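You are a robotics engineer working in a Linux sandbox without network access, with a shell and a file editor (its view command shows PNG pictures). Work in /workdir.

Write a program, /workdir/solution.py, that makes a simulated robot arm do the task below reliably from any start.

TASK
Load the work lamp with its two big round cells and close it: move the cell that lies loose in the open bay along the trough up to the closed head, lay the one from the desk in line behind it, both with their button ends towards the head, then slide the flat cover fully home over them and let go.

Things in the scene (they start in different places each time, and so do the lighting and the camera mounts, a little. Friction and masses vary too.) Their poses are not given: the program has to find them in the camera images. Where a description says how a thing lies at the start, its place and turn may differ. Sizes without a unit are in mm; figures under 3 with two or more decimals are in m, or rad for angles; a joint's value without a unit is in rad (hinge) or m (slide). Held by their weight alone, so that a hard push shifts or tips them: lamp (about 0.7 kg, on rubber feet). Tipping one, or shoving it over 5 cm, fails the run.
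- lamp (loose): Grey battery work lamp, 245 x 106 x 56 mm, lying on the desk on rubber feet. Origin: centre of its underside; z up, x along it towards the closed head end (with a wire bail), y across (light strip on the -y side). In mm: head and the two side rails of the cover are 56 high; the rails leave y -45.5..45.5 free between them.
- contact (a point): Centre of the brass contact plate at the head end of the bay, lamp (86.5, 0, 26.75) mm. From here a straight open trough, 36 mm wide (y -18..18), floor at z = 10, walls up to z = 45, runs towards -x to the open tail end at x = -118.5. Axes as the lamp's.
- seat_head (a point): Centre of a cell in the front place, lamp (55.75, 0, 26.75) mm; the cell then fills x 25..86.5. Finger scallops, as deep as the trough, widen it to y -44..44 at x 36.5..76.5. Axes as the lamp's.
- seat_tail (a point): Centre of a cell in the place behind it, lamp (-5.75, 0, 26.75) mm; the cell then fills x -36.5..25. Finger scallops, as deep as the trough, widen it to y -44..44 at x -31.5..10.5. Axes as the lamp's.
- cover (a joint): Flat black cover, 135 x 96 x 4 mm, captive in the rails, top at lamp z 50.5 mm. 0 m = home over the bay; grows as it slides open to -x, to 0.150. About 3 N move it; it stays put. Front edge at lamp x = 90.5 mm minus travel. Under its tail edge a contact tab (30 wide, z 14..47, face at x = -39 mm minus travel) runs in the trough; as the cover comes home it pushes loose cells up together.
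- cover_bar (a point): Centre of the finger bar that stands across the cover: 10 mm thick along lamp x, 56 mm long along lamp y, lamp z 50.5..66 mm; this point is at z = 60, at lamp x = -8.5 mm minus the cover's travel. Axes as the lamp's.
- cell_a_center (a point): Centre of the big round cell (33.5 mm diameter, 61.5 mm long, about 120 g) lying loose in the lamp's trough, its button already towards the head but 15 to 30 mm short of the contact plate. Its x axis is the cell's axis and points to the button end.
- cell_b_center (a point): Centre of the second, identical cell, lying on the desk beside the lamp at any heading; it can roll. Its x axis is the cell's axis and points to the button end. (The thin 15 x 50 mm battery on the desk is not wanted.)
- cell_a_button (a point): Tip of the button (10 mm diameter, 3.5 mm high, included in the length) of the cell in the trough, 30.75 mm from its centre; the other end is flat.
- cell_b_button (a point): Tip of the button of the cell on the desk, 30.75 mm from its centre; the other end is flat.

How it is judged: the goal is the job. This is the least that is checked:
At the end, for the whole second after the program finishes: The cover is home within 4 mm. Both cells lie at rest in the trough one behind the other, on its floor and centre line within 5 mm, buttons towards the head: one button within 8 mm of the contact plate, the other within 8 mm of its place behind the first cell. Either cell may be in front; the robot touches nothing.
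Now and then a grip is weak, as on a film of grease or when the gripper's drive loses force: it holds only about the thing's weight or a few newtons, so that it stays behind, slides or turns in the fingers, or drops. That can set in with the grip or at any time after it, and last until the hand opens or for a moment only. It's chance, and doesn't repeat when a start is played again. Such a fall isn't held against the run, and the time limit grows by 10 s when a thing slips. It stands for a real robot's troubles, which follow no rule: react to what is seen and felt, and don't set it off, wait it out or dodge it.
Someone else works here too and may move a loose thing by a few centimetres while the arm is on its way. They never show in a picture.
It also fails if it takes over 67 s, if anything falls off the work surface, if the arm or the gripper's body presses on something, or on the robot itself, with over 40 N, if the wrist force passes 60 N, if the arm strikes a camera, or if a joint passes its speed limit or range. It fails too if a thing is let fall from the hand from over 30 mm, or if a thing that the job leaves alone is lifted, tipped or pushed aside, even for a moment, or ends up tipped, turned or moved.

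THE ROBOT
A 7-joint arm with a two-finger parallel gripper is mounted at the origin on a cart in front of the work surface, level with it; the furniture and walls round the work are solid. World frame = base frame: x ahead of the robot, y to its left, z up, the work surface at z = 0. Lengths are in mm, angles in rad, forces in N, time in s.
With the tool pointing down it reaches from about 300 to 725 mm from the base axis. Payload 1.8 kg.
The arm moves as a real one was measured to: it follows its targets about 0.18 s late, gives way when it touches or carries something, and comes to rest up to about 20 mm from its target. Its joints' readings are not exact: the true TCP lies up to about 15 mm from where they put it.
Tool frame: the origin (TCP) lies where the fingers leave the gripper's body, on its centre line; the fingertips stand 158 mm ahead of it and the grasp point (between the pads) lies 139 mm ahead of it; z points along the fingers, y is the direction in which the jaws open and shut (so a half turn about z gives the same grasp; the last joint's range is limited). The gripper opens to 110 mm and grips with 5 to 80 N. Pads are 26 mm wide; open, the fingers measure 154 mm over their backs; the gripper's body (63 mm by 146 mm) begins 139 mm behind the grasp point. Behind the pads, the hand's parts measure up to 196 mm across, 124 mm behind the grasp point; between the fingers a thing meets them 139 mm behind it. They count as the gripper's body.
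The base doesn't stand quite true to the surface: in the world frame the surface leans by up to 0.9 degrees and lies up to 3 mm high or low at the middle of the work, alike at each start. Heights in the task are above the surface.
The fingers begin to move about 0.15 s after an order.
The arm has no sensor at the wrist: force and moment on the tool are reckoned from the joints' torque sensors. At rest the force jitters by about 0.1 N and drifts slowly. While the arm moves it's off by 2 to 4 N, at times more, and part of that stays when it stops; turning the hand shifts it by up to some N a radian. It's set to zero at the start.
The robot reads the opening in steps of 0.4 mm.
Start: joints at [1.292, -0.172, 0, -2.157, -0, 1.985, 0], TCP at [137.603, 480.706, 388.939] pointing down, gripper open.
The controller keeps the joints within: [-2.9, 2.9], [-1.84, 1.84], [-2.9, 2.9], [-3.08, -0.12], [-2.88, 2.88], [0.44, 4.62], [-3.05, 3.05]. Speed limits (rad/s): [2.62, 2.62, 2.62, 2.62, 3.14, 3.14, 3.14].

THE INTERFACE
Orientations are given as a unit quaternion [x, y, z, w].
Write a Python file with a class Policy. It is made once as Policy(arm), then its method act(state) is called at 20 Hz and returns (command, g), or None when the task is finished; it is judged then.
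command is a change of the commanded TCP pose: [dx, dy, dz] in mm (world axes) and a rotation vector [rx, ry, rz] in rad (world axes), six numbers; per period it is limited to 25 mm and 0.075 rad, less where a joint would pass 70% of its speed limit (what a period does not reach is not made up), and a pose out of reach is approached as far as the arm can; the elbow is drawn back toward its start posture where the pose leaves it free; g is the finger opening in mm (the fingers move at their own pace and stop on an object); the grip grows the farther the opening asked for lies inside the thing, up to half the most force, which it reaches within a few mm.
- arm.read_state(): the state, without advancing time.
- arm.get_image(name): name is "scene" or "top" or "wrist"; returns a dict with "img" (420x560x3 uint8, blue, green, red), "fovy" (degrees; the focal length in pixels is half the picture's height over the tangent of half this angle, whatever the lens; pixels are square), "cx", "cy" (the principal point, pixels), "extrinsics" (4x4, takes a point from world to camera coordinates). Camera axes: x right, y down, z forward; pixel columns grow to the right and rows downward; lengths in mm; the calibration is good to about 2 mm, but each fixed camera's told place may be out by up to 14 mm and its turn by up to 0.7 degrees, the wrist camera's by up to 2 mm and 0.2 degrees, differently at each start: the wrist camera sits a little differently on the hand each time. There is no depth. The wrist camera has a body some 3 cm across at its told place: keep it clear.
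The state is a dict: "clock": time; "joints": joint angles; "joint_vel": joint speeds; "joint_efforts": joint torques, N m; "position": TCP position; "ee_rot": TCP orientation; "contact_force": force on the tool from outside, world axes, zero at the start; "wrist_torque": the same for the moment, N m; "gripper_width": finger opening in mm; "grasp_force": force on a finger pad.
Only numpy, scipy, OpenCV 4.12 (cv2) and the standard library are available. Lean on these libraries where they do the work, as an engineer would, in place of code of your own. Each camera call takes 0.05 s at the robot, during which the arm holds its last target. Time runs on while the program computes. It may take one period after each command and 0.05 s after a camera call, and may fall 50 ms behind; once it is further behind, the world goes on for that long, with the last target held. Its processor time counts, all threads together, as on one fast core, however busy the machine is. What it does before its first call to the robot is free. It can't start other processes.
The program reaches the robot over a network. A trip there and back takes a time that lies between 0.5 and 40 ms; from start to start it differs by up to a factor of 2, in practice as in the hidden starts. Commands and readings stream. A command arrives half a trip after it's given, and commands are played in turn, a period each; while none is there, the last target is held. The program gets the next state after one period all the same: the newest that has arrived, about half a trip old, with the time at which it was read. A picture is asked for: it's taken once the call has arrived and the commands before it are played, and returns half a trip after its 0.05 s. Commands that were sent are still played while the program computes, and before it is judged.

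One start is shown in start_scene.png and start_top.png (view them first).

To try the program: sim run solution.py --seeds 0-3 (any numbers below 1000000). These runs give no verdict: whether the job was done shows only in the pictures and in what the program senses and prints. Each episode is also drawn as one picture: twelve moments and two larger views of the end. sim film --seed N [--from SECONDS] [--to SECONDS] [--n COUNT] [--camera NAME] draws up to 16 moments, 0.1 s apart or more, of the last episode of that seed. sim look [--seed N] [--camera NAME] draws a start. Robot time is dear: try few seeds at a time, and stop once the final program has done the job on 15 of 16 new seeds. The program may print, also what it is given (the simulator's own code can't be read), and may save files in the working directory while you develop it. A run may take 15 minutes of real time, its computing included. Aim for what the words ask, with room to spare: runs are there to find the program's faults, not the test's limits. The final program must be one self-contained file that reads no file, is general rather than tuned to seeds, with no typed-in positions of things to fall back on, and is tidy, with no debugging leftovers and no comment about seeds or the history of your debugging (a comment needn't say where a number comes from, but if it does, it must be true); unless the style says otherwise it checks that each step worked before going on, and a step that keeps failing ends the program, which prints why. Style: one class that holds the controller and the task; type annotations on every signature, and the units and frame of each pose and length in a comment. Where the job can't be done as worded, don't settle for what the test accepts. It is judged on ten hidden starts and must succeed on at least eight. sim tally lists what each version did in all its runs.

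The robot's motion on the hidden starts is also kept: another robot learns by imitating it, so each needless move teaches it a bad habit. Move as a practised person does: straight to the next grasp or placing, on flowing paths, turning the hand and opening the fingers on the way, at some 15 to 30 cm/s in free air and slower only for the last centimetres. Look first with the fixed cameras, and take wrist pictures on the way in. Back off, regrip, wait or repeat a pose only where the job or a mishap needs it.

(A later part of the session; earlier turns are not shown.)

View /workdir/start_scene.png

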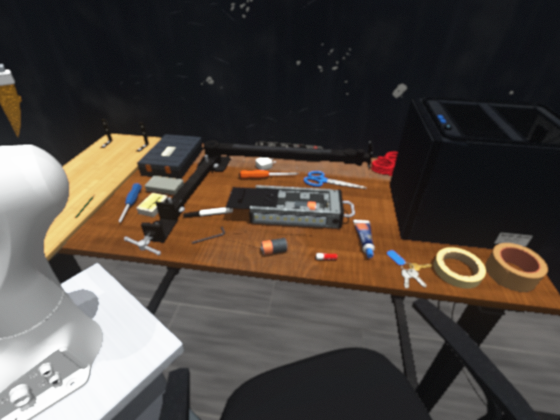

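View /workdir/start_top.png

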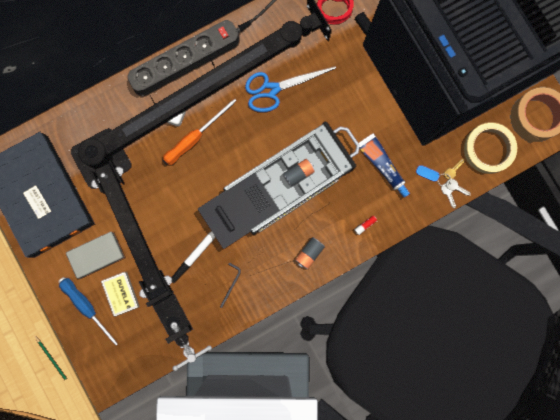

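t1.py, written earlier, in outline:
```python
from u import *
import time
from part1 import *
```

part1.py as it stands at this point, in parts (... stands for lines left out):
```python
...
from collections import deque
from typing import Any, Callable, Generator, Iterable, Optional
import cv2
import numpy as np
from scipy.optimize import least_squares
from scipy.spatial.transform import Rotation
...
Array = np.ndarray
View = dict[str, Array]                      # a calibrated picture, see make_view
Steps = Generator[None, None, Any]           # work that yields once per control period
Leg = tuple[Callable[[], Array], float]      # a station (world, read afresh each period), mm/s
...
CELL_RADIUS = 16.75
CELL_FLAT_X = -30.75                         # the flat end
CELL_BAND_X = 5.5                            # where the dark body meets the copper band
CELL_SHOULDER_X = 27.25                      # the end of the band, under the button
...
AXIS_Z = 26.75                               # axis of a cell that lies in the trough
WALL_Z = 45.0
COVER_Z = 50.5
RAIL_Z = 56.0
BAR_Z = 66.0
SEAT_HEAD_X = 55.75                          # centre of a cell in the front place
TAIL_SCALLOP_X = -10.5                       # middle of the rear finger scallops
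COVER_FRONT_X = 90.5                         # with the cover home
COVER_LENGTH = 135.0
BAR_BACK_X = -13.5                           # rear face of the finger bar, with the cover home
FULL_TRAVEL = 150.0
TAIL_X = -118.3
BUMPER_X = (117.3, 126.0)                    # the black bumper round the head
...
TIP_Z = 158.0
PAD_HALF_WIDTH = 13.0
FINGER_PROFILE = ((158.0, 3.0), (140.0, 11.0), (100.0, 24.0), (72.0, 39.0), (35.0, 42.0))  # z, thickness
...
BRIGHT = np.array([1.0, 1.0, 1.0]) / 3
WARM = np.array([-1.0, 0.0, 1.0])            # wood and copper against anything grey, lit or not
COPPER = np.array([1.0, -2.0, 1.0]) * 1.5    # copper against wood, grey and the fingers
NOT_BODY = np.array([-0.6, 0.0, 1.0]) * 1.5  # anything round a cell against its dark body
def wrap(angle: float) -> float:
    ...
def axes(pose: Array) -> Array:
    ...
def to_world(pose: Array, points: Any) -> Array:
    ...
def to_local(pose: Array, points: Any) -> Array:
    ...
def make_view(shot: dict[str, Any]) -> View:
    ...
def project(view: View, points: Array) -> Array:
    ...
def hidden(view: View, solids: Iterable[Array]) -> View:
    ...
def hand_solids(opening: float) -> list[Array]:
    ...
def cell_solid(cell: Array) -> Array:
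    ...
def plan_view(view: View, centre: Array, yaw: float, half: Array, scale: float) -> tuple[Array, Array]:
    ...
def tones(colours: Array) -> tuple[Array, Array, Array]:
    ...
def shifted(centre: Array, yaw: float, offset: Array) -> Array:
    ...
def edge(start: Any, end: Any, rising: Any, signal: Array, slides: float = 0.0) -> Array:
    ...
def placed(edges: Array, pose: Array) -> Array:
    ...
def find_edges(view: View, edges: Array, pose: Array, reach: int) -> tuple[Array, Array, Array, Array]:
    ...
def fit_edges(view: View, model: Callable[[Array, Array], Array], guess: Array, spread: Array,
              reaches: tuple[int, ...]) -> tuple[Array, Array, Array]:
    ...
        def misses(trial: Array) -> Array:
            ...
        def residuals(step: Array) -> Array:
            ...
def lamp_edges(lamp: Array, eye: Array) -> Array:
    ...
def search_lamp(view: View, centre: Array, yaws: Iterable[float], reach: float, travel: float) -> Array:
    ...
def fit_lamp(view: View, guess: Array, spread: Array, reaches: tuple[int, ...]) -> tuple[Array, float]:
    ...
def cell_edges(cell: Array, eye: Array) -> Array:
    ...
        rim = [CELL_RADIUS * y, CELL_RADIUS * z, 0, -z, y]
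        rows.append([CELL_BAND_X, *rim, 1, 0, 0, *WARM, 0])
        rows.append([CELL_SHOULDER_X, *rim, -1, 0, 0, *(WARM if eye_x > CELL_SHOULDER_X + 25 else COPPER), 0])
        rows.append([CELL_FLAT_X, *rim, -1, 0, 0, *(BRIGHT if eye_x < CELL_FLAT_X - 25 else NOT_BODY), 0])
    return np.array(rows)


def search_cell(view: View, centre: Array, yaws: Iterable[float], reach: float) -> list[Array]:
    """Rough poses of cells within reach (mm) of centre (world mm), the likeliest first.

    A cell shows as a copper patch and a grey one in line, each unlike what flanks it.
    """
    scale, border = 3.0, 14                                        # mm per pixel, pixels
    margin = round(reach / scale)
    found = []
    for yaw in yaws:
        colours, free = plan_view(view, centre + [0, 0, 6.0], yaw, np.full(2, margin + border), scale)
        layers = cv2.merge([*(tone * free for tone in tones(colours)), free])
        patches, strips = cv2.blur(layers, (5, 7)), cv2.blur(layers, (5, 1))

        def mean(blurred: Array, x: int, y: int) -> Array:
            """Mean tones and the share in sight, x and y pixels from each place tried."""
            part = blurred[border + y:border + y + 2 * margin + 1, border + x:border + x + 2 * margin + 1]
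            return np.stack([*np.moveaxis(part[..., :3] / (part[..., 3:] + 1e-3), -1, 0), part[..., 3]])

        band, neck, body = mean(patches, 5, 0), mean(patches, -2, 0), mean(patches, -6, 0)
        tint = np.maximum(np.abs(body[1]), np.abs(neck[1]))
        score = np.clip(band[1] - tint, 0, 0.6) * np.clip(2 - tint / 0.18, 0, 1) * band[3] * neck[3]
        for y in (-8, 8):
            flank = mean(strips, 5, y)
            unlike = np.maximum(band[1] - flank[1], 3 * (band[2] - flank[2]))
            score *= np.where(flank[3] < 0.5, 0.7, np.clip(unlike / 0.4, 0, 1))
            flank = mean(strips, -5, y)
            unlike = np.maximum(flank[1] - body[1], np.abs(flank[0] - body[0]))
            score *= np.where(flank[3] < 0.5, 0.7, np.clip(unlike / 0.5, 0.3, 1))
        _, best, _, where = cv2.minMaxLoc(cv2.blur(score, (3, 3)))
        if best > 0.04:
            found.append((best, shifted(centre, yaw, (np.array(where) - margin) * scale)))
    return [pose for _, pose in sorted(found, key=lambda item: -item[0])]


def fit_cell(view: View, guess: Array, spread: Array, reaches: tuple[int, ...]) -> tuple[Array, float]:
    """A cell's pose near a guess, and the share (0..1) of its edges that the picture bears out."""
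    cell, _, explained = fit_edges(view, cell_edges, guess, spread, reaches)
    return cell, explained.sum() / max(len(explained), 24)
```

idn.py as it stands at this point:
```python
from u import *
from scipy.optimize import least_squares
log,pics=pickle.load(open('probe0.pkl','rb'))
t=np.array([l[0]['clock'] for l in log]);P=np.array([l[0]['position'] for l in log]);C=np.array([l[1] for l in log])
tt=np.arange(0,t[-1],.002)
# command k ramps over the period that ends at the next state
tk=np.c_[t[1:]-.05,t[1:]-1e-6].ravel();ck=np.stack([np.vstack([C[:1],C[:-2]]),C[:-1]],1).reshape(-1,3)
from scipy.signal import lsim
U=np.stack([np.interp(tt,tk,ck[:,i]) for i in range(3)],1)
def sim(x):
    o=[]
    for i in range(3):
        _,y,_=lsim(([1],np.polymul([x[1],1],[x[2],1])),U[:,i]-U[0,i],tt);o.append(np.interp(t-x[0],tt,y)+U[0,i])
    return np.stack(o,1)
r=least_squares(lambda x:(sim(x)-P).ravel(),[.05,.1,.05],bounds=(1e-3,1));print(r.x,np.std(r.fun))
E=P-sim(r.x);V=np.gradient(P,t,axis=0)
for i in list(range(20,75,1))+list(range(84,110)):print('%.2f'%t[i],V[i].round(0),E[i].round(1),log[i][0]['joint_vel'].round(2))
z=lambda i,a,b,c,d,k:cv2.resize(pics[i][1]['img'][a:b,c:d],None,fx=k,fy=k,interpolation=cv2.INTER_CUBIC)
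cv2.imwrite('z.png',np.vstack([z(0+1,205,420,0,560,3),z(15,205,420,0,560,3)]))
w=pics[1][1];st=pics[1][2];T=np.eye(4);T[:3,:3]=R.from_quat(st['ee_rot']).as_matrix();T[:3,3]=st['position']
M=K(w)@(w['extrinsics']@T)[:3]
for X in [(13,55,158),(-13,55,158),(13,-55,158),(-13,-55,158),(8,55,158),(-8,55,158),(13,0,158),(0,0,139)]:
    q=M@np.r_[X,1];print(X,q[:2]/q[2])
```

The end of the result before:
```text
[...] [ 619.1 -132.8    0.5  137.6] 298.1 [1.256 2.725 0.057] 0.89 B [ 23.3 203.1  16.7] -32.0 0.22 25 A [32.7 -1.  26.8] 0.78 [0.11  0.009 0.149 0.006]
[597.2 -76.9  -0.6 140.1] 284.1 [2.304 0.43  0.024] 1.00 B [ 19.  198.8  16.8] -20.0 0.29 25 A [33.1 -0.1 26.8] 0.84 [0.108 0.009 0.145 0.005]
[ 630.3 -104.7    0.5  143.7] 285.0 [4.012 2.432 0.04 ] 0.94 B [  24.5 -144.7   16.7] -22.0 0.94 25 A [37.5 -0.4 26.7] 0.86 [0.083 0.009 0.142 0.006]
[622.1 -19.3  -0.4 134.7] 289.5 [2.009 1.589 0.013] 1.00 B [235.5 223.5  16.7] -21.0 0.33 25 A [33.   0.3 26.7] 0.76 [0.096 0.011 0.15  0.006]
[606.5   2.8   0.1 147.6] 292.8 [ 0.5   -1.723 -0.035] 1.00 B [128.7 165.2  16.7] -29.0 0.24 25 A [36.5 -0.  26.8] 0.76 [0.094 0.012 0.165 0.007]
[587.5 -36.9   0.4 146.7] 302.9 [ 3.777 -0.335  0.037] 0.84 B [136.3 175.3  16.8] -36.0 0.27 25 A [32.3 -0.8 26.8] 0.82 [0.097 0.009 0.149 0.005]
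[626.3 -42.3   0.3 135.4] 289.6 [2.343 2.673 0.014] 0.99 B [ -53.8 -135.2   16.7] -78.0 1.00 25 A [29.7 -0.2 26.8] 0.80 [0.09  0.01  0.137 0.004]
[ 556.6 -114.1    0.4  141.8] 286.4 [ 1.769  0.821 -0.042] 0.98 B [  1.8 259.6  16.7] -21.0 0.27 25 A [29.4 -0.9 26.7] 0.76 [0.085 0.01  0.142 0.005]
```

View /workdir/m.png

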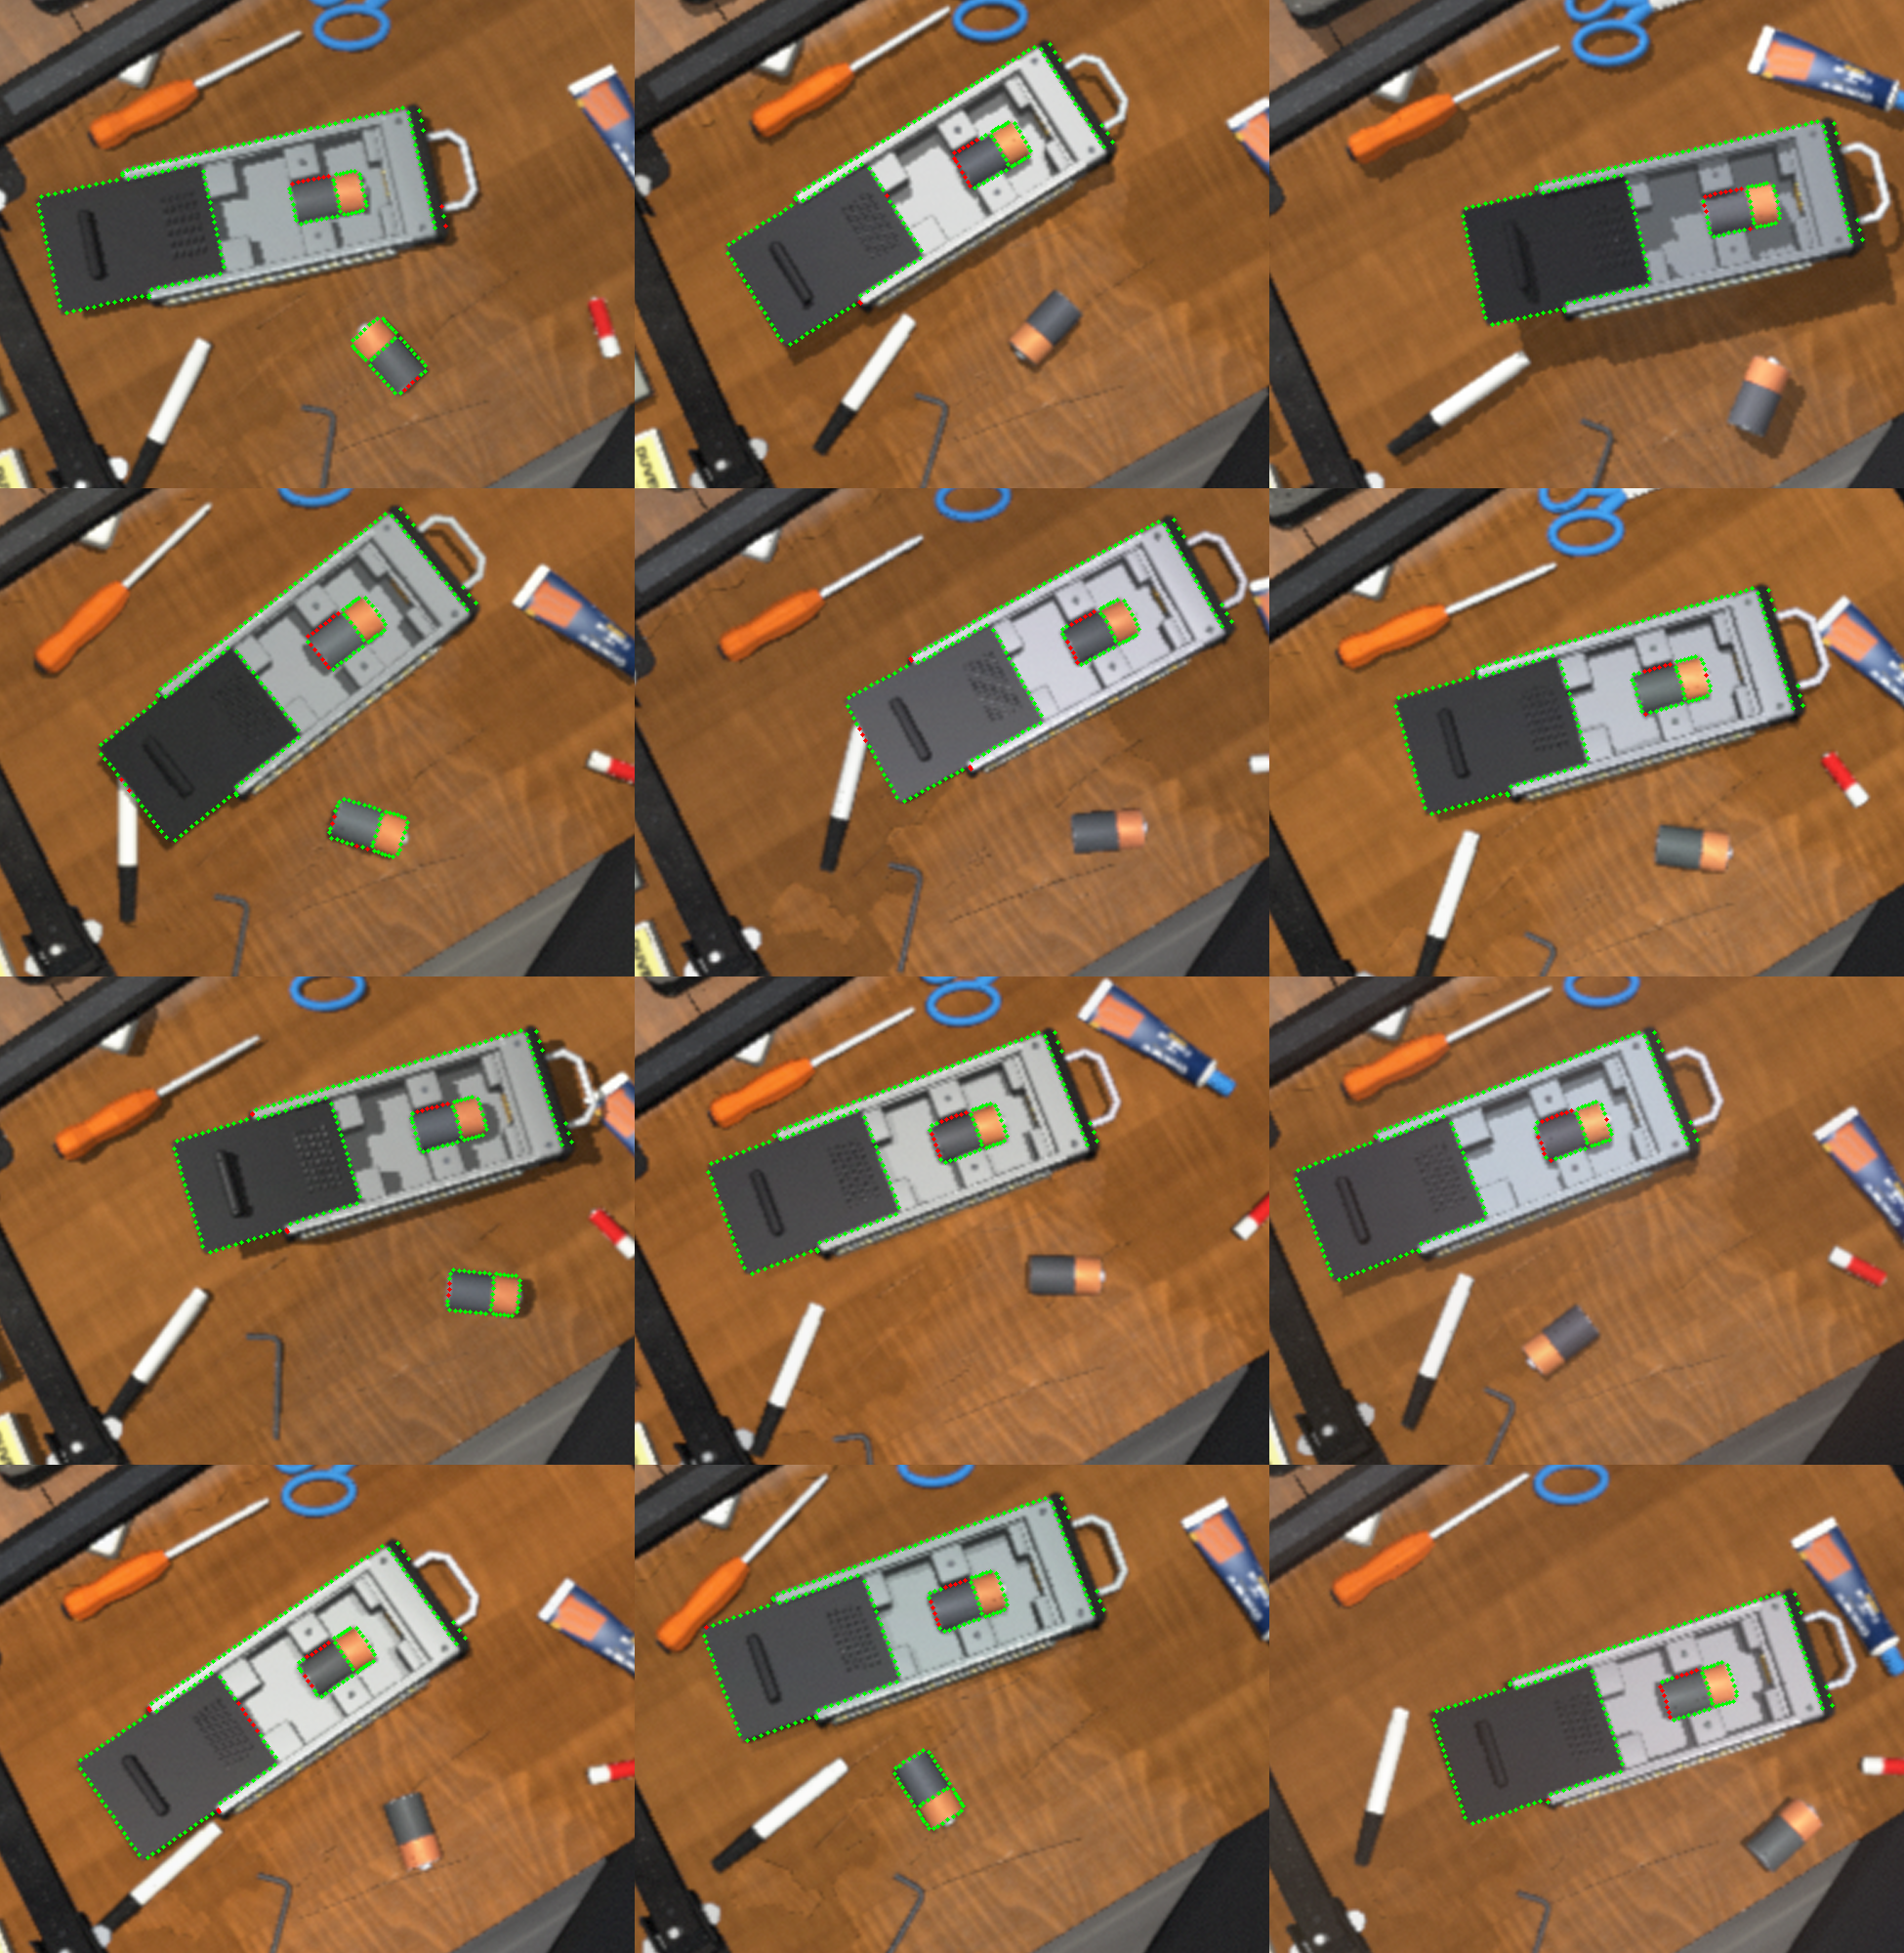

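```bash
cd /workdir; python3 - <<'E'
s=open('part1.py').read()
a=s.index("        band, neck, body = mean");b=s.index("        _, best, _, where")
s=s[:a]+'''        band, neck, body = mean(patches, 5, 0), mean(patches, -2, 0), mean(patches, -6, 0)
        tint = np.maximum(np.abs(body[1]), np.abs(neck[1]))
        score = np.clip(band[1] - tint, 0, 0.6) * np.clip(2 - tint / 0.18, 0, 1) * band[3] * neck[3]
        score *= np.clip((band[2] + 0.2) / 0.15, 0, 1) * np.clip((body[0] - np.log(30.0)) / 0.4, 0, 1)
        for y in (-8, 8):
            flank = mean(strips, 5, y)
            unlike = np.maximum(band[1] - flank[1], 3 * (band[2] - flank[2]))
            score *= np.where(flank[3] < 0.5, 0.7, np.clip(unlike / 0.4, 0, 1))
            flank = mean(strips, -5, y)
            unlike = np.maximum(flank[1] - body[1], flank[0] - body[0])
            score *= np.where(flank[3] < 0.5, 0.7, np.clip(unlike / 0.5, 0.25, 1))
'''+s[b:]
open('part1.py','w').write(s)
E
OPENBLAS_NUM_THREADS=1 python3 t1.py | cut -c50-
cat > t2.py <<'E'
from t1 import *
log,pics=pickle.load(open('probe0.pkl','rb'))
l=np.array([603.9,12,0,np.radians(282.7),0,0,145.4]);o=[]
v=make_view(pics[1][1]);st=pics[1][2];T=np.eye(4);T[:3,:3]=R.from_quat(st['ee_rot']).as_matrix();T[:3,3]=st['position'];M=np.linalg.inv(v['camera'])@T
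for n,im,a,b in pics[2:]:
    if n!='wrist':continue
    t=time.process_time()
    v=make_view(im);T=v['camera']@M;v=hidden(v,[s@T[:3,:3].T+T[:3,3] for s in hand_solids(b['gripper_width'])])
    l0=search_lamp(v,l[:3],l[3]+np.arange(-.35,.36,.07),70,l[6]);t1=time.process_time()
    l1,q=fit_lamp(v,np.r_[l0[:4],l[4:]],np.array([6,6,4,.05,.012,.012,2]),(7,4,2));t2=time.process_time()
    if q>.5:l=l1
    it=[(lamp_edges,l1)];s=''
    for c,ys,r in (([58,-137,16.75],np.arange(0,6.28,.26),60),([41,0,26.75],[l[3]],25)):
        c=search_cell(v,to_world(l,c),ys,r)
        if c:
            b_,qb=fit_cell(v,c[0],np.array([6,6,4,.3,.02,.01]),(6,3,2));it.append((cell_edges,b_));s+=' %s %.1f %.2f'%(to_local(l,b_[:3]).round(1),np.degrees(wrap(b_[3]-l[3])),qb)
    t3=time.process_time()
    print(l1[[0,1,2,6]].round(1),np.degrees(l1[3:6]).round(1),(l1-l0)[[0,1,3]].round(1),'%.2f'%q,s,np.diff([t,t1,t2,t3]))
    o.append(draw(v,it,1.2))
o=[o[i] for i in (1,2,3,4,6,7,8,10,11,12,13,14)]
cv2.imwrite('m.png',np.vstack([np.hstack(o[i:i+3]) for i in range(0,12,3)]))
E
OPENBLAS_NUM_THREADS=1 python3 t2.py
```

View /workdir/m.png

```text
.002] 0.97 B [  58.5 -136.7   16.8] 119.0 0.92 25 A [41.  -0.7 26.7] 0.84 [0.105 0.009 0.157 0.005]
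 ] 0.95 B [-47.5 169.9  16.7] -40.0 0.24 25 A [40.3 -0.4 26.8] 0.73 [0.092 0.01  0.15  0.006]
0.014] 1.00 B [120.5 306.4  16.8] 9.0 0.49 25 A [41.4  0.3 26.8] 0.78 [0.09  0.009 0.156 0.006]
6] 0.95 B [ -50.7 -137.    16.8] -55.0 0.92 25 A [33.6 -0.3 26.7] 0.71 [0.11  0.012 0.162 0.006]
0.057] 0.89 B [ -41.3 -149.7   16.7] -24.0 0.94 25 A [32.7 -1.  26.8] 0.78 [0.091 0.01  0.156 0.006]
4] 1.00 B [154.8 282.   16.8] 8.0 0.55 25 A [33.2 -0.1 26.7] 0.84 [0.1   0.009 0.16  0.005]
0.04 ] 0.94 B [  24.5 -144.7   16.7] -22.0 0.94 25 A [37.5 -0.4 26.7] 0.86 [0.106 0.009 0.16  0.005]
3] 1.00 B [-94.9 141.2  16.8] -21.0 0.16 25 A [33.   0.3 26.7] 0.76 [0.134 0.011 0.16  0.005]
.035] 1.00 B [ 75.3 117.6  16.7] 113.0 0.16 25 A [36.5 -0.  26.8] 0.76 [0.11  0.01  0.164 0.004]
.037] 0.84 B [   3.2 -154.1   16.8] -105.0 0.96 25 A [32.3 -0.8 26.8] 0.82 [0.103 0.01  0.156 0.006]
4] 0.99 B [ -53.8 -135.2   16.7] -78.0 1.00 25 A [29.7 -0.2 26.8] 0.80 [0.085 0.009 0.152 0.005]
1 -0.042] 0.98 B [142.8 339.3  16.8] 7.0 0.51 25 A [29.4 -0.9 26.7] 0.76 [0.098 0.01  0.155 0.006]
[602.5   4.9   1.  145.6] [282.7  -0.1  -0.1] [ 4.6  2.5 -0. ] 0.93  [  60.7 -135.7   15. ] 118.9 0.88 [0.021 0.012 0.021]
[602.5   4.1   2.7 145. ] [283.   -0.6  -0.1] [-0.  -0.8  0. ] 0.97  [  50.  -139.7   17.1] 144.6 0.20 [41.7 -0.5 24. ] -0.2 0.82 [0.017 0.008 0.025]
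[600.5   3.5   5.5 143.5] [282.5  -1.9  -0.6] [-2.8  3.3 -0. ] 0.91  [  59.8 -133.7   10.9] 119.5 1.00 [42.   0.5 22.2] 1.8 0.84 [0.016 0.009 0.027]
[600.3   1.7   4.1 144. ] [282.6  -2.4  -1.2] [-0.2 -1.8  0. ] 0.96  [  58.2 -133.3   11.5] 118.6 0.98 [40.8  1.1 22.1] -0.3 0.98 [0.019 0.009 0.028]
[600.1   1.1   3.9 144.3] [282.6  -2.3  -1.7] [-0.2 -0.6 -0. ] 0.96  [  58.1 -132.7   10.7] 118.8 0.92 [40.5  1.3 18.8] -0.0 0.96 [0.017 0.008 0.027]
[599.7   1.7   4.4 144.3] [282.5  -1.7  -1.8] [-0.4  0.6 -0. ] 0.95  [  58.6 -132.5   10.6] 118.8 0.90 [40.8  1.3 19.2] 0.1 0.96 [0.018 0.01  0.027]
[599.2   3.7   2.8 144.3] [282.8  -1.   -1.8] [-0.5  2.   0. ] 0.84  [  58.6 -133.6   10.6] 118.5 1.00 [40.9  1.  19.5] -0.1 1.00 [0.019 0.011 0.027]
[598.4   2.9   2.  144.6] [282.8  -1.3  -1.8] [-0.9 -0.7  0. ] 0.89  [  58.3 -133.8   11.5] 118.5 0.98 [40.8  0.5 20.7] -0.0 0.94 [0.018 0.009 0.028]
[598.    3.    2.9 143.9] [282.9  -1.4  -1.2] [-1.3  3.9  0. ] 0.77  [  58.6 -134.4   11.8] 117.9 0.81 [41.8  0.4 22. ] 1.3 0.86 [0.019 0.011 0.029]
[598.4   1.6   0.6 145.6] [282.7  -0.7  -0.7] [ 3.5  3.4 -0. ] 0.92  [  58.7 -134.6   15. ] 119.0 0.97 [41.4  2.1 22.7] -0.7 0.82 [0.019 0.011 0.028]
[598.2   2.7   0.1 146.1] [282.8  -0.7  -0.7] [2.8 5.9 0. ] 0.92  [  58.7 -134.6   15.4] 119.3 1.00 [41.   1.9 23.9] 0.5 0.73 [0.018 0.012 0.031]
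[600.5  -1.6   3.2 146.1] [282.8  -1.8  -1. ] [-2.5 -1.3  0. ] 1.00  [ 85.  -61.3  18.2] -142.5 0.08 [0.019 0.011 0.023]
[601.7  -2.3   2.9 145.9] [282.9  -2.   -1.1] [ 1.1 -0.6  0. ] 1.00  [40.6 -0.4 20.9] 0.1 0.94 [0.02  0.009 0.021]
[604.2  -0.5   4.2 145.5] [283.2  -1.9  -0.9] [-11.6  -6.7  -0.1] 0.40  [0.018 0.011 0.014]
[601.3   4.5   3.9 145.4] [283.   -1.7  -1.2] [ 1.5 -1.1  0. ] 0.96  [  61.2 -129.6   15.6] 85.5 0.07 [0.019 0.011 0.026]
[601.1   4.2   3.4 145.6] [283.   -1.6  -1.4] [-0.2 -0.3 -0. ] 0.96  [  65.8 -132.    15.1] 87.8 0.09 [0.021 0.009 0.023]
[600.9   4.1   3.  145.7] [283.   -1.5  -1.7] [-0.2 -0.1 -0. ] 0.96  [  68.2 -131.4   16.6] 66.2 0.18 [0.019 0.009 0.024]
```

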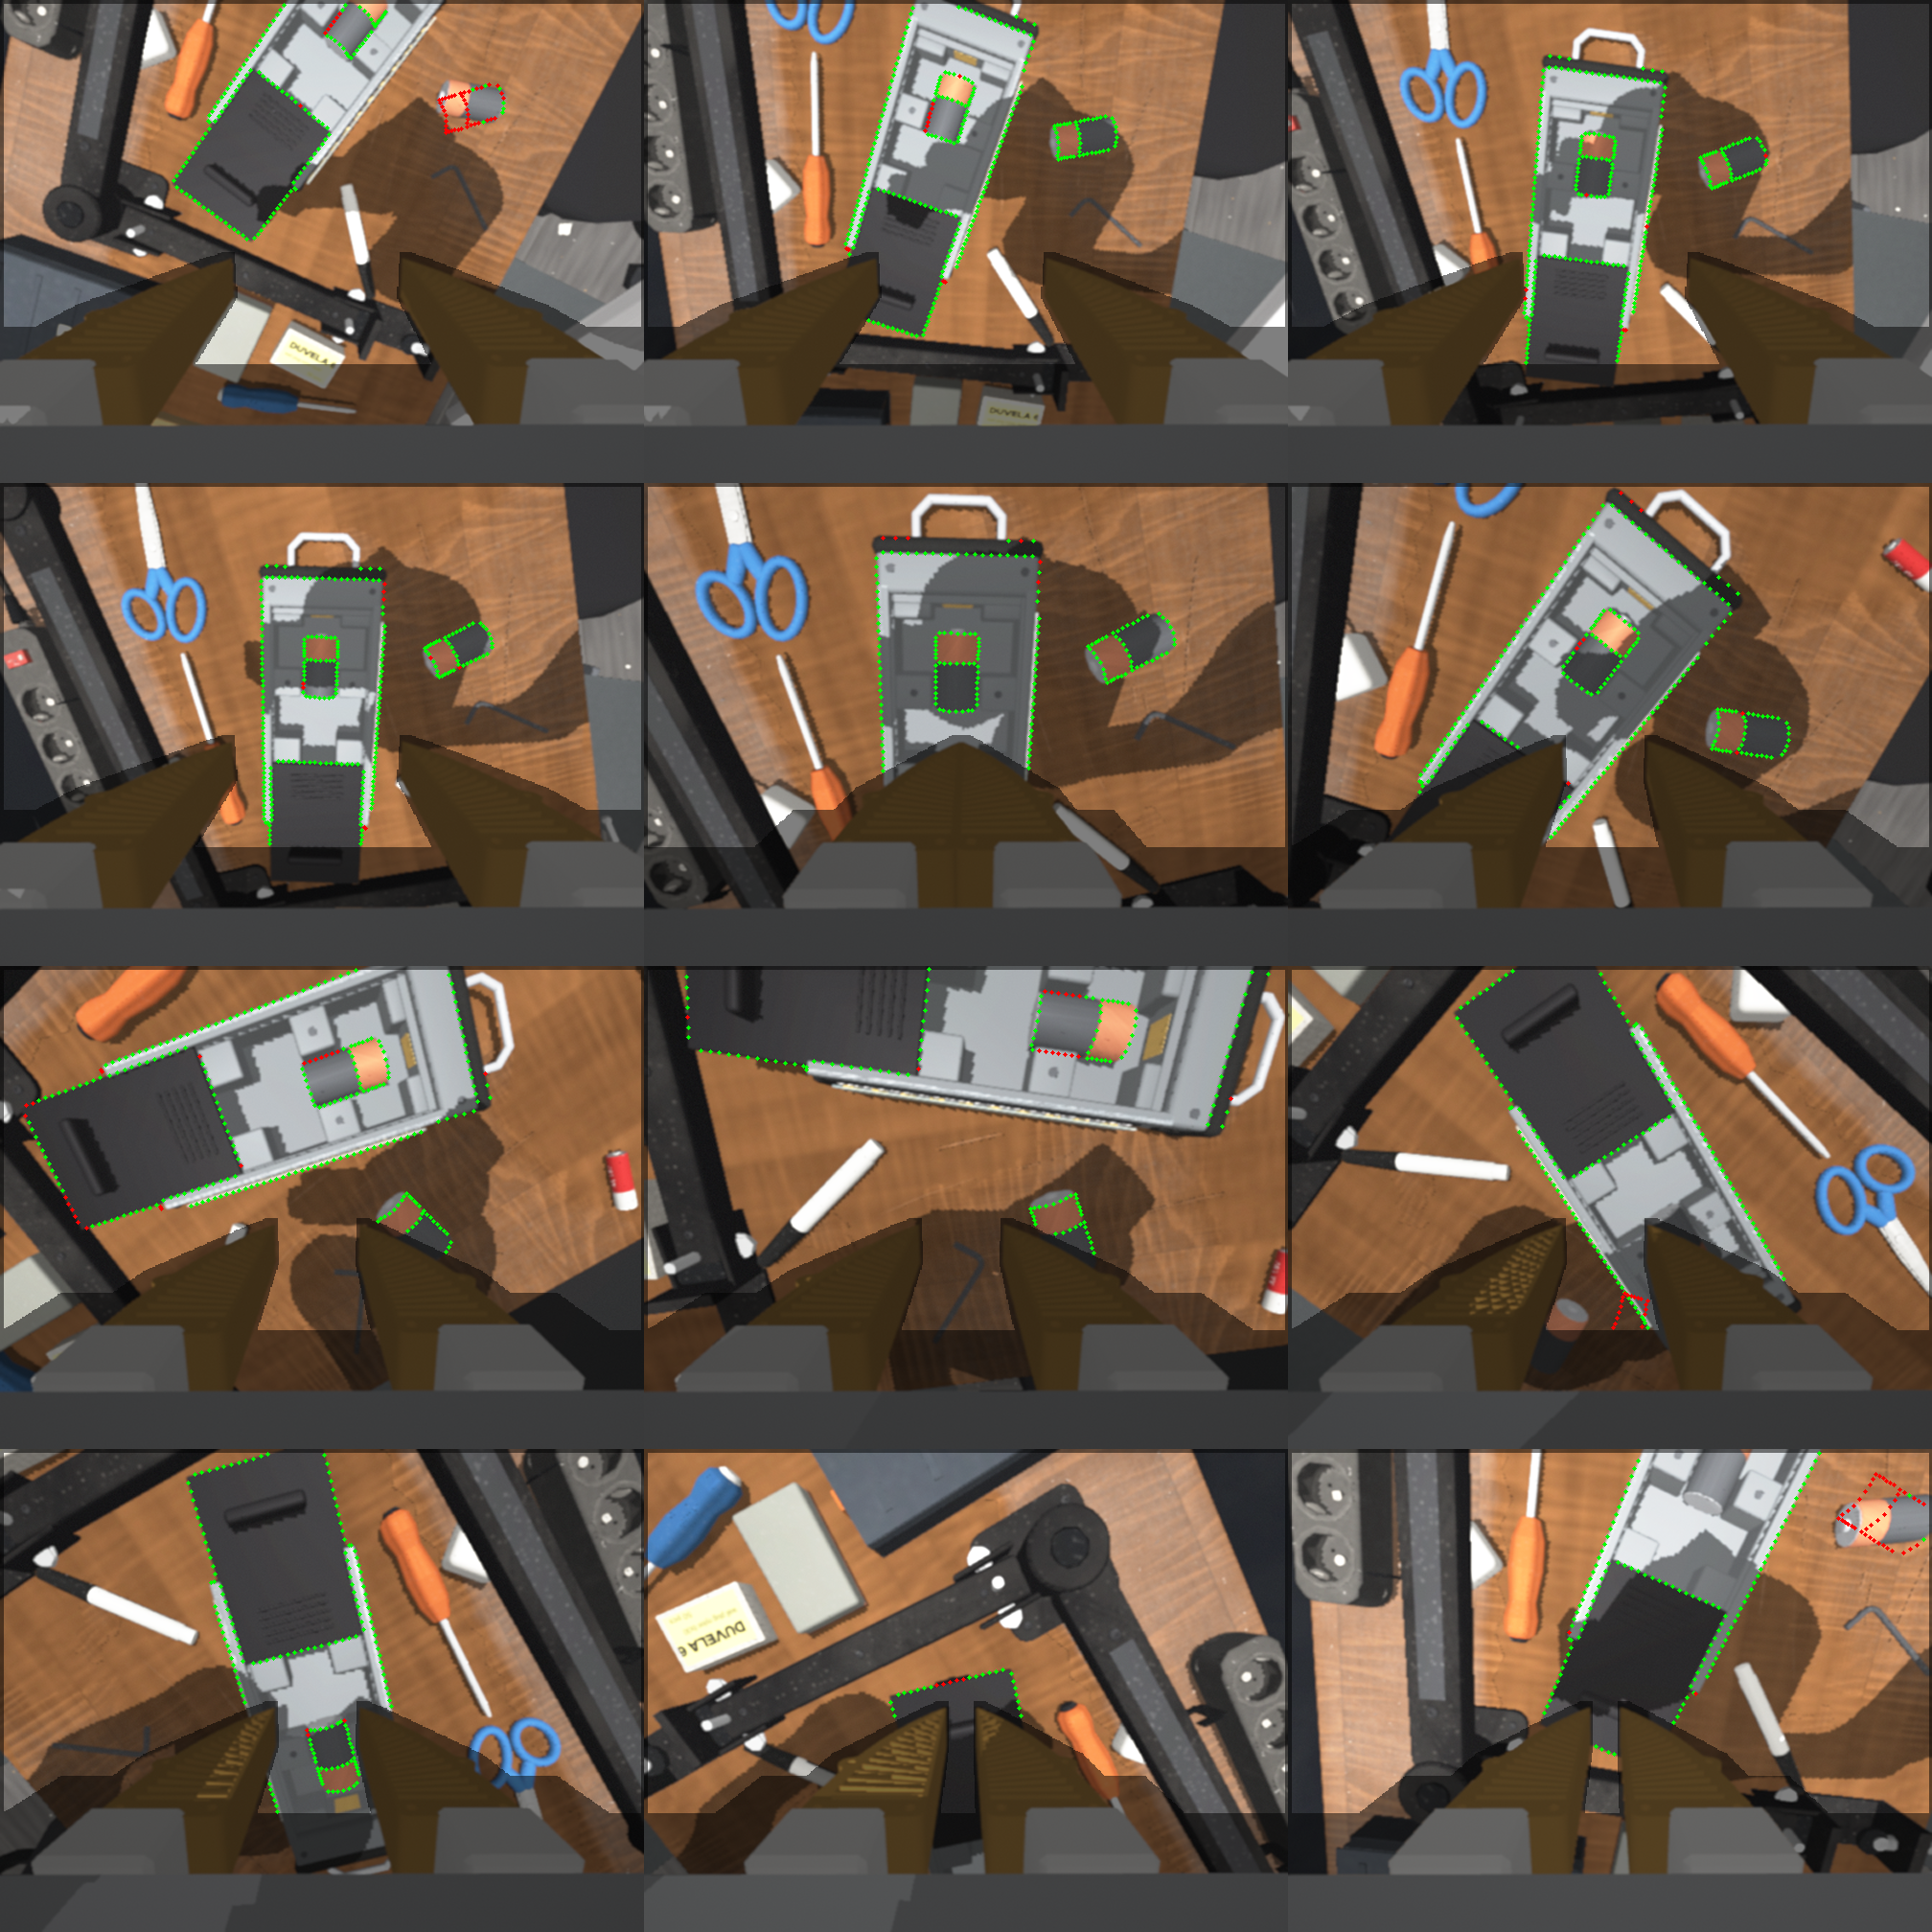

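```bash
cd /workdir; cat > t3.py <<'E'
from t1 import *
import part1
src=open('part1.py').read().replace("        if best > 0.04:","        DBG.append((best,shifted(centre, yaw, (np.array(where) - margin) * scale),[m[:3,where[1],where[0]].round(2) for m in (band,neck,body,mean(strips,5,8),mean(strips,5,-8),mean(strips,-5,8),mean(strips,-5,-8))]))\n        if best > 0.04:")
DBG=[];exec(src)
for d in starts()[:6]:
    v=make_view(d['top'])
    l0=search_lamp(v,np.array([520.,0,0]),np.arange(0,6.28,.105),260,145)
    for c,r in (([0,-140,16.75],70),([0,230,16.75],150)):
        DBG.clear();search_cell(v,to_world(l0,c),np.arange(0,6.28,.26),r);b=max(DBG,key=lambda x:x[0]);print('%.2f'%b[0],*b[2])
E
python3 t3.py
```

```text
0.60 [5.05 0.81 0.05] [ 4.7  -0.06 -0.01] [ 4.68 -0.06 -0.  ] [ 4.66  0.86 -0.12] [ 4.65  0.84 -0.12] [ 4.64  0.82 -0.09] [ 4.57  0.9  -0.13]
0.41 [ 4.4   0.69 -0.06] [ 4.36  0.02 -0.01] [ 4.05  0.03 -0.02] [ 4.62  1.53 -0.23] [ 4.17  0.01 -0.02] [ 4.19  0.65 -0.04] [ 4.53 -0.03 -0.  ]
0.40 [ 5.05  0.7  -0.02] [ 4.69 -0.09  0.03] [ 4.68 -0.08  0.04] [ 4.7   0.91 -0.12] [ 4.73  0.95 -0.16] [ 4.63  0.97 -0.16] [ 4.7   0.87 -0.1 ]
0.41 [ 4.72  0.7  -0.06] [ 4.04  0.06 -0.01] [3.88 0.05 0.  ] [ 3.79  0.05 -0.01] [ 4.56  1.21 -0.22] [ 4.34 -0.02  0.01] [ 5.34  0.04 -0.03]
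0.40 [5.11 0.71 0.03] [ 4.83 -0.03  0.06] [ 4.84 -0.08  0.05] [ 4.66  0.83 -0.09] [ 4.43  0.78 -0.07] [ 4.69  0.83 -0.1 ] [ 4.28  0.74 -0.07]
0.52 [4.01 0.96 1.11] [3.78 0.03 0.01] [3.85 0.01 0.  ] [4.44 0.82 0.64] [4.66 0.44 0.01] [ 4.58  0.52 -0.01] [ 4.78  0.57 -0.  ]
0.60 [5.03 0.84 0.03] [ 4.8  -0.07 -0.04] [ 4.78 -0.07 -0.04] [ 4.61  0.94 -0.15] [ 4.78  0.9  -0.13] [ 4.61  0.94 -0.14] [ 4.65  0.83 -0.1 ]
0.38 [4.61 0.62 0.4 ] [ 4.41  0.1  -0.04] [ 3.8   0.12 -0.02] [ 4.62  0.11 -0.05] [ 4.5   0.1  -0.04] [ 4.66  0.11 -0.05] [ 4.52  0.47 -0.01]
0.59 [5.06 0.77 0.06] [ 4.65 -0.08  0.02] [ 4.65 -0.08  0.02] [ 4.67  0.79 -0.06] [ 4.72  0.78 -0.07] [ 4.69  0.82 -0.08] [ 4.7   0.75 -0.07]
0.44 [ 4.47  0.56 -0.02] [ 4.2   0.01 -0.  ] [4.05 0.01 0.01] [4.   0.02 0.03] [ 4.52  1.   -0.18] [ 4.45 -0.06  0.04] [4.85 0.23 0.  ]
0.24 [ 4.79  0.87 -0.06] [ 4.78 -0.03 -0.06] [ 4.81 -0.07 -0.07] [ 4.77  0.91 -0.14] [ 5.18  0.47 -0.01] [ 4.67  0.84 -0.12] [ 4.73  0.87 -0.11]
0.42 [4.63 0.57 0.4 ] [ 4.54  0.06 -0.04] [ 3.98  0.07 -0.03] [ 4.7   0.07 -0.06] [ 4.42  0.06 -0.03] [ 4.7   0.07 -0.04] [ 4.73  0.54 -0.01]
```

```bash
cd /workdir; python3 - <<'E'
s=open('part1.py').read()
a=s.index("def search_cell");b=s.index("def fit_cell")
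s=s[:a]+'''def search_cell(view: View, centre: Array, yaws: Iterable[float], reach: float) -> list[Array]:
    """Rough poses of cells within reach (mm) of centre (world mm), the likeliest first.

    A cell shows as a copper patch and a grey one in line, each unlike what lies round it.
    """
    scale, border = 3.0, 15                                        # mm per pixel, pixels
    margin = round(reach / scale)
    found = []
    for yaw in yaws:
        colours, free = plan_view(view, centre + [0, 0, 6.0], yaw, np.full(2, margin + border), scale)
        layers = cv2.merge([*(tone * free for tone in tones(colours)), free])
        patches, sides, ends = (cv2.split(cv2.blur(layers, size)) for size in ((5, 7), (5, 1), (1, 7)))

        def mean(blurred: tuple[Array, ...], x: int, y: int) -> list[Array]:
            """Mean tones and the share in sight, x and y pixels from each place tried."""
            *sums, share = (layer[border + y:, border + x:][:2 * margin + 1, :2 * margin + 1] for layer in blurred)
            return [*(total / (share + 1e-3) for total in sums), share]

        band, neck, body = mean(patches, 5, 0), mean(patches, -2, 0), mean(patches, -6, 0)
        tint = np.maximum(np.abs(body[1]), np.abs(neck[1]))
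        score = np.clip(band[1] - tint, 0, 0.6) * np.clip(2 - tint / 0.18, 0, 1) * band[3] * neck[3]
        score *= np.clip((0.4 - np.abs(band[2] - 0.15)) / 0.15, 0, 1)
        for near in (mean(sides, 5, -8), mean(sides, 5, 8), mean(ends, 12, 0)):
            unlike = np.maximum(band[1] - near[1], 4 * (band[2] - near[2]))
            score *= np.where(near[3] < 0.5, 0.8, np.clip(0.3 + unlike / 0.6, 0, 1))
        for near in (mean(sides, -5, -8), mean(sides, -5, 8), mean(ends, -14, 0)):
            unlike = np.maximum(near[1] - body[1], 0.6 * (near[0] - body[0]))
            score *= np.where(near[3] < 0.5, 0.8, np.clip(0.3 + unlike, 0.3, 1))
        score = cv2.blur(score, (3, 3))
        for row, column in np.argwhere((score > 0.01) & (score == cv2.dilate(score, np.ones((9, 9), np.uint8)))):
            found.append((score[row, column], yaw, (np.array([column, row]) - margin) * scale))
    return [shifted(centre, yaw, offset) for _, yaw, offset in sorted(found, key=lambda item: -item[0])[:6]]


'''+s[b:]
open('part1.py','w').write(s)
E
OPENBLAS_NUM_THREADS=1 python3 t1.py | cut -c50-;OPENBLAS_NUM_THREADS=1 python3 t2.py | cut -c60-
```

```text
.002] 0.97 B [  58.5 -136.6   16.8] 119.0 0.92 6 A [41.  -0.7 26.7] 0.84 [0.107 0.012 0.119 0.007]
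 ] 0.95 B [  -1.5 -146.4   16.7] -165.0 1.00 6 A [40.3 -0.4 26.8] 0.73 [0.097 0.01  0.113 0.006]
0.014] 1.00 B [  21.1 -148.9   16.7] 55.0 0.84 6 A [41.4  0.2 26.8] 0.82 [0.1   0.009 0.109 0.006]
6] 0.95 B [ -50.7 -137.    16.8] -55.0 0.92 6 A [33.6 -0.3 26.7] 0.71 [0.098 0.011 0.116 0.005]
0.057] 0.89 B [ -41.2 -149.6   16.7] -24.0 0.94 6 A [32.7 -1.  26.8] 0.78 [0.092 0.009 0.104 0.006]
4] 1.00 B [  11.8 -122.6   16.7] 15.0 0.33 6 A [33.1 -0.1 26.8] 0.84 [0.085 0.009 0.103 0.007]
0.04 ] 0.94 B [  24.5 -144.7   16.7] -22.0 0.94 6 A [37.5 -0.4 26.7] 0.86 [0.086 0.01  0.102 0.005]
3] 1.00 B [  66.3 -139.8   16.6] -22.0 0.71 6 A [33.   0.3 26.7] 0.76 [0.081 0.009 0.11  0.006]
.035] 1.00 B [ -39.6 -159.7   16.8] -164.0 0.88 6 A [36.5 -0.  26.8] 0.76 [0.101 0.011 0.111 0.006]
.037] 0.84 B [   3.2 -154.1   16.7] -105.0 0.98 6 A [32.2 -0.9 26.7] 0.82 [0.103 0.01  0.121 0.006]
4] 0.99 B [ -53.8 -135.2   16.7] -78.0 1.00 6 A [29.6 -0.3 26.8] 0.80 [0.102 0.01  0.11  0.005]
1 -0.042] 0.98 B [  60.8 -135.5   16.8] 24.0 0.71 6 A [29.3 -0.9 26.7] 0.76 [0.115 0.01  0.12  0.006]
. ] 0.93  [  60.7 -135.7   15. ] 118.9 0.88 [0.019 0.012 0.022]
. ] 0.97  [  50.  -139.7   17.1] 144.6 0.20 [41.6 -0.5 24.1] -0.2 0.82 [0.017 0.008 0.027]
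. ] 0.91  [  59.8 -133.7   10.9] 119.5 1.00 [42.   0.5 22.2] 1.8 0.84 [0.016 0.01  0.027]
. ] 0.96  [  58.2 -133.3   11.4] 118.6 0.98 [40.8  1.1 22.1] -0.3 0.98 [0.018 0.008 0.026]
. ] 0.96  [  58.1 -132.8   10.6] 118.8 0.94 [40.5  1.3 18.8] -0.0 0.96 [0.016 0.008 0.026]
. ] 0.95  [  58.6 -132.5   10.5] 118.8 0.90 [40.8  1.3 19.2] 0.1 0.96 [0.016 0.009 0.026]
. ] 0.84  [  58.6 -133.5   10.7] 118.5 1.00 [40.9  1.  19.5] -0.1 1.00 [0.017 0.01  0.028]
. ] 0.89  [  58.3 -133.8   11.5] 118.5 0.98 [40.8  0.5 20.8] -0.1 0.94 [0.018 0.009 0.027]
. ] 0.77  [  58.7 -134.5   12. ] 118.3 1.00 [41.8  0.4 21.9] 1.4 0.86 [0.017 0.012 0.028]
. ] 0.92  [  58.7 -134.6   14.9] 119.0 0.97 [41.4  2.1 22.7] -0.7 0.82 [0.019 0.01  0.029]
 0.92  [  58.7 -134.6   15.4] 119.3 1.00 [41.   1.9 23.9] 0.5 0.73 [0.018 0.011 0.031]
. ] 1.00  [ 60.6 -58.7  17.5] -48.7 0.12 [0.018 0.011 0.023]
. ] 1.00  [ 78.8 -62.   17.1] -144.7 0.04 [40.5 -0.4 21.1] 0.1 0.94 [0.018 0.009 0.028]
 -0.1] 0.40  [0.018 0.01  0.013]
. ] 0.96  [  45.2 -141.6   16.7] 152.1 0.14 [0.019 0.011 0.025]
. ] 0.96  [  67.7 -131.2   17.4] 65.9 0.17 [0.019 0.01  0.026]
. ] 0.96  [  59.7 -130.5   16. ] 77.9 0.09 [0.018 0.008 0.025]
```

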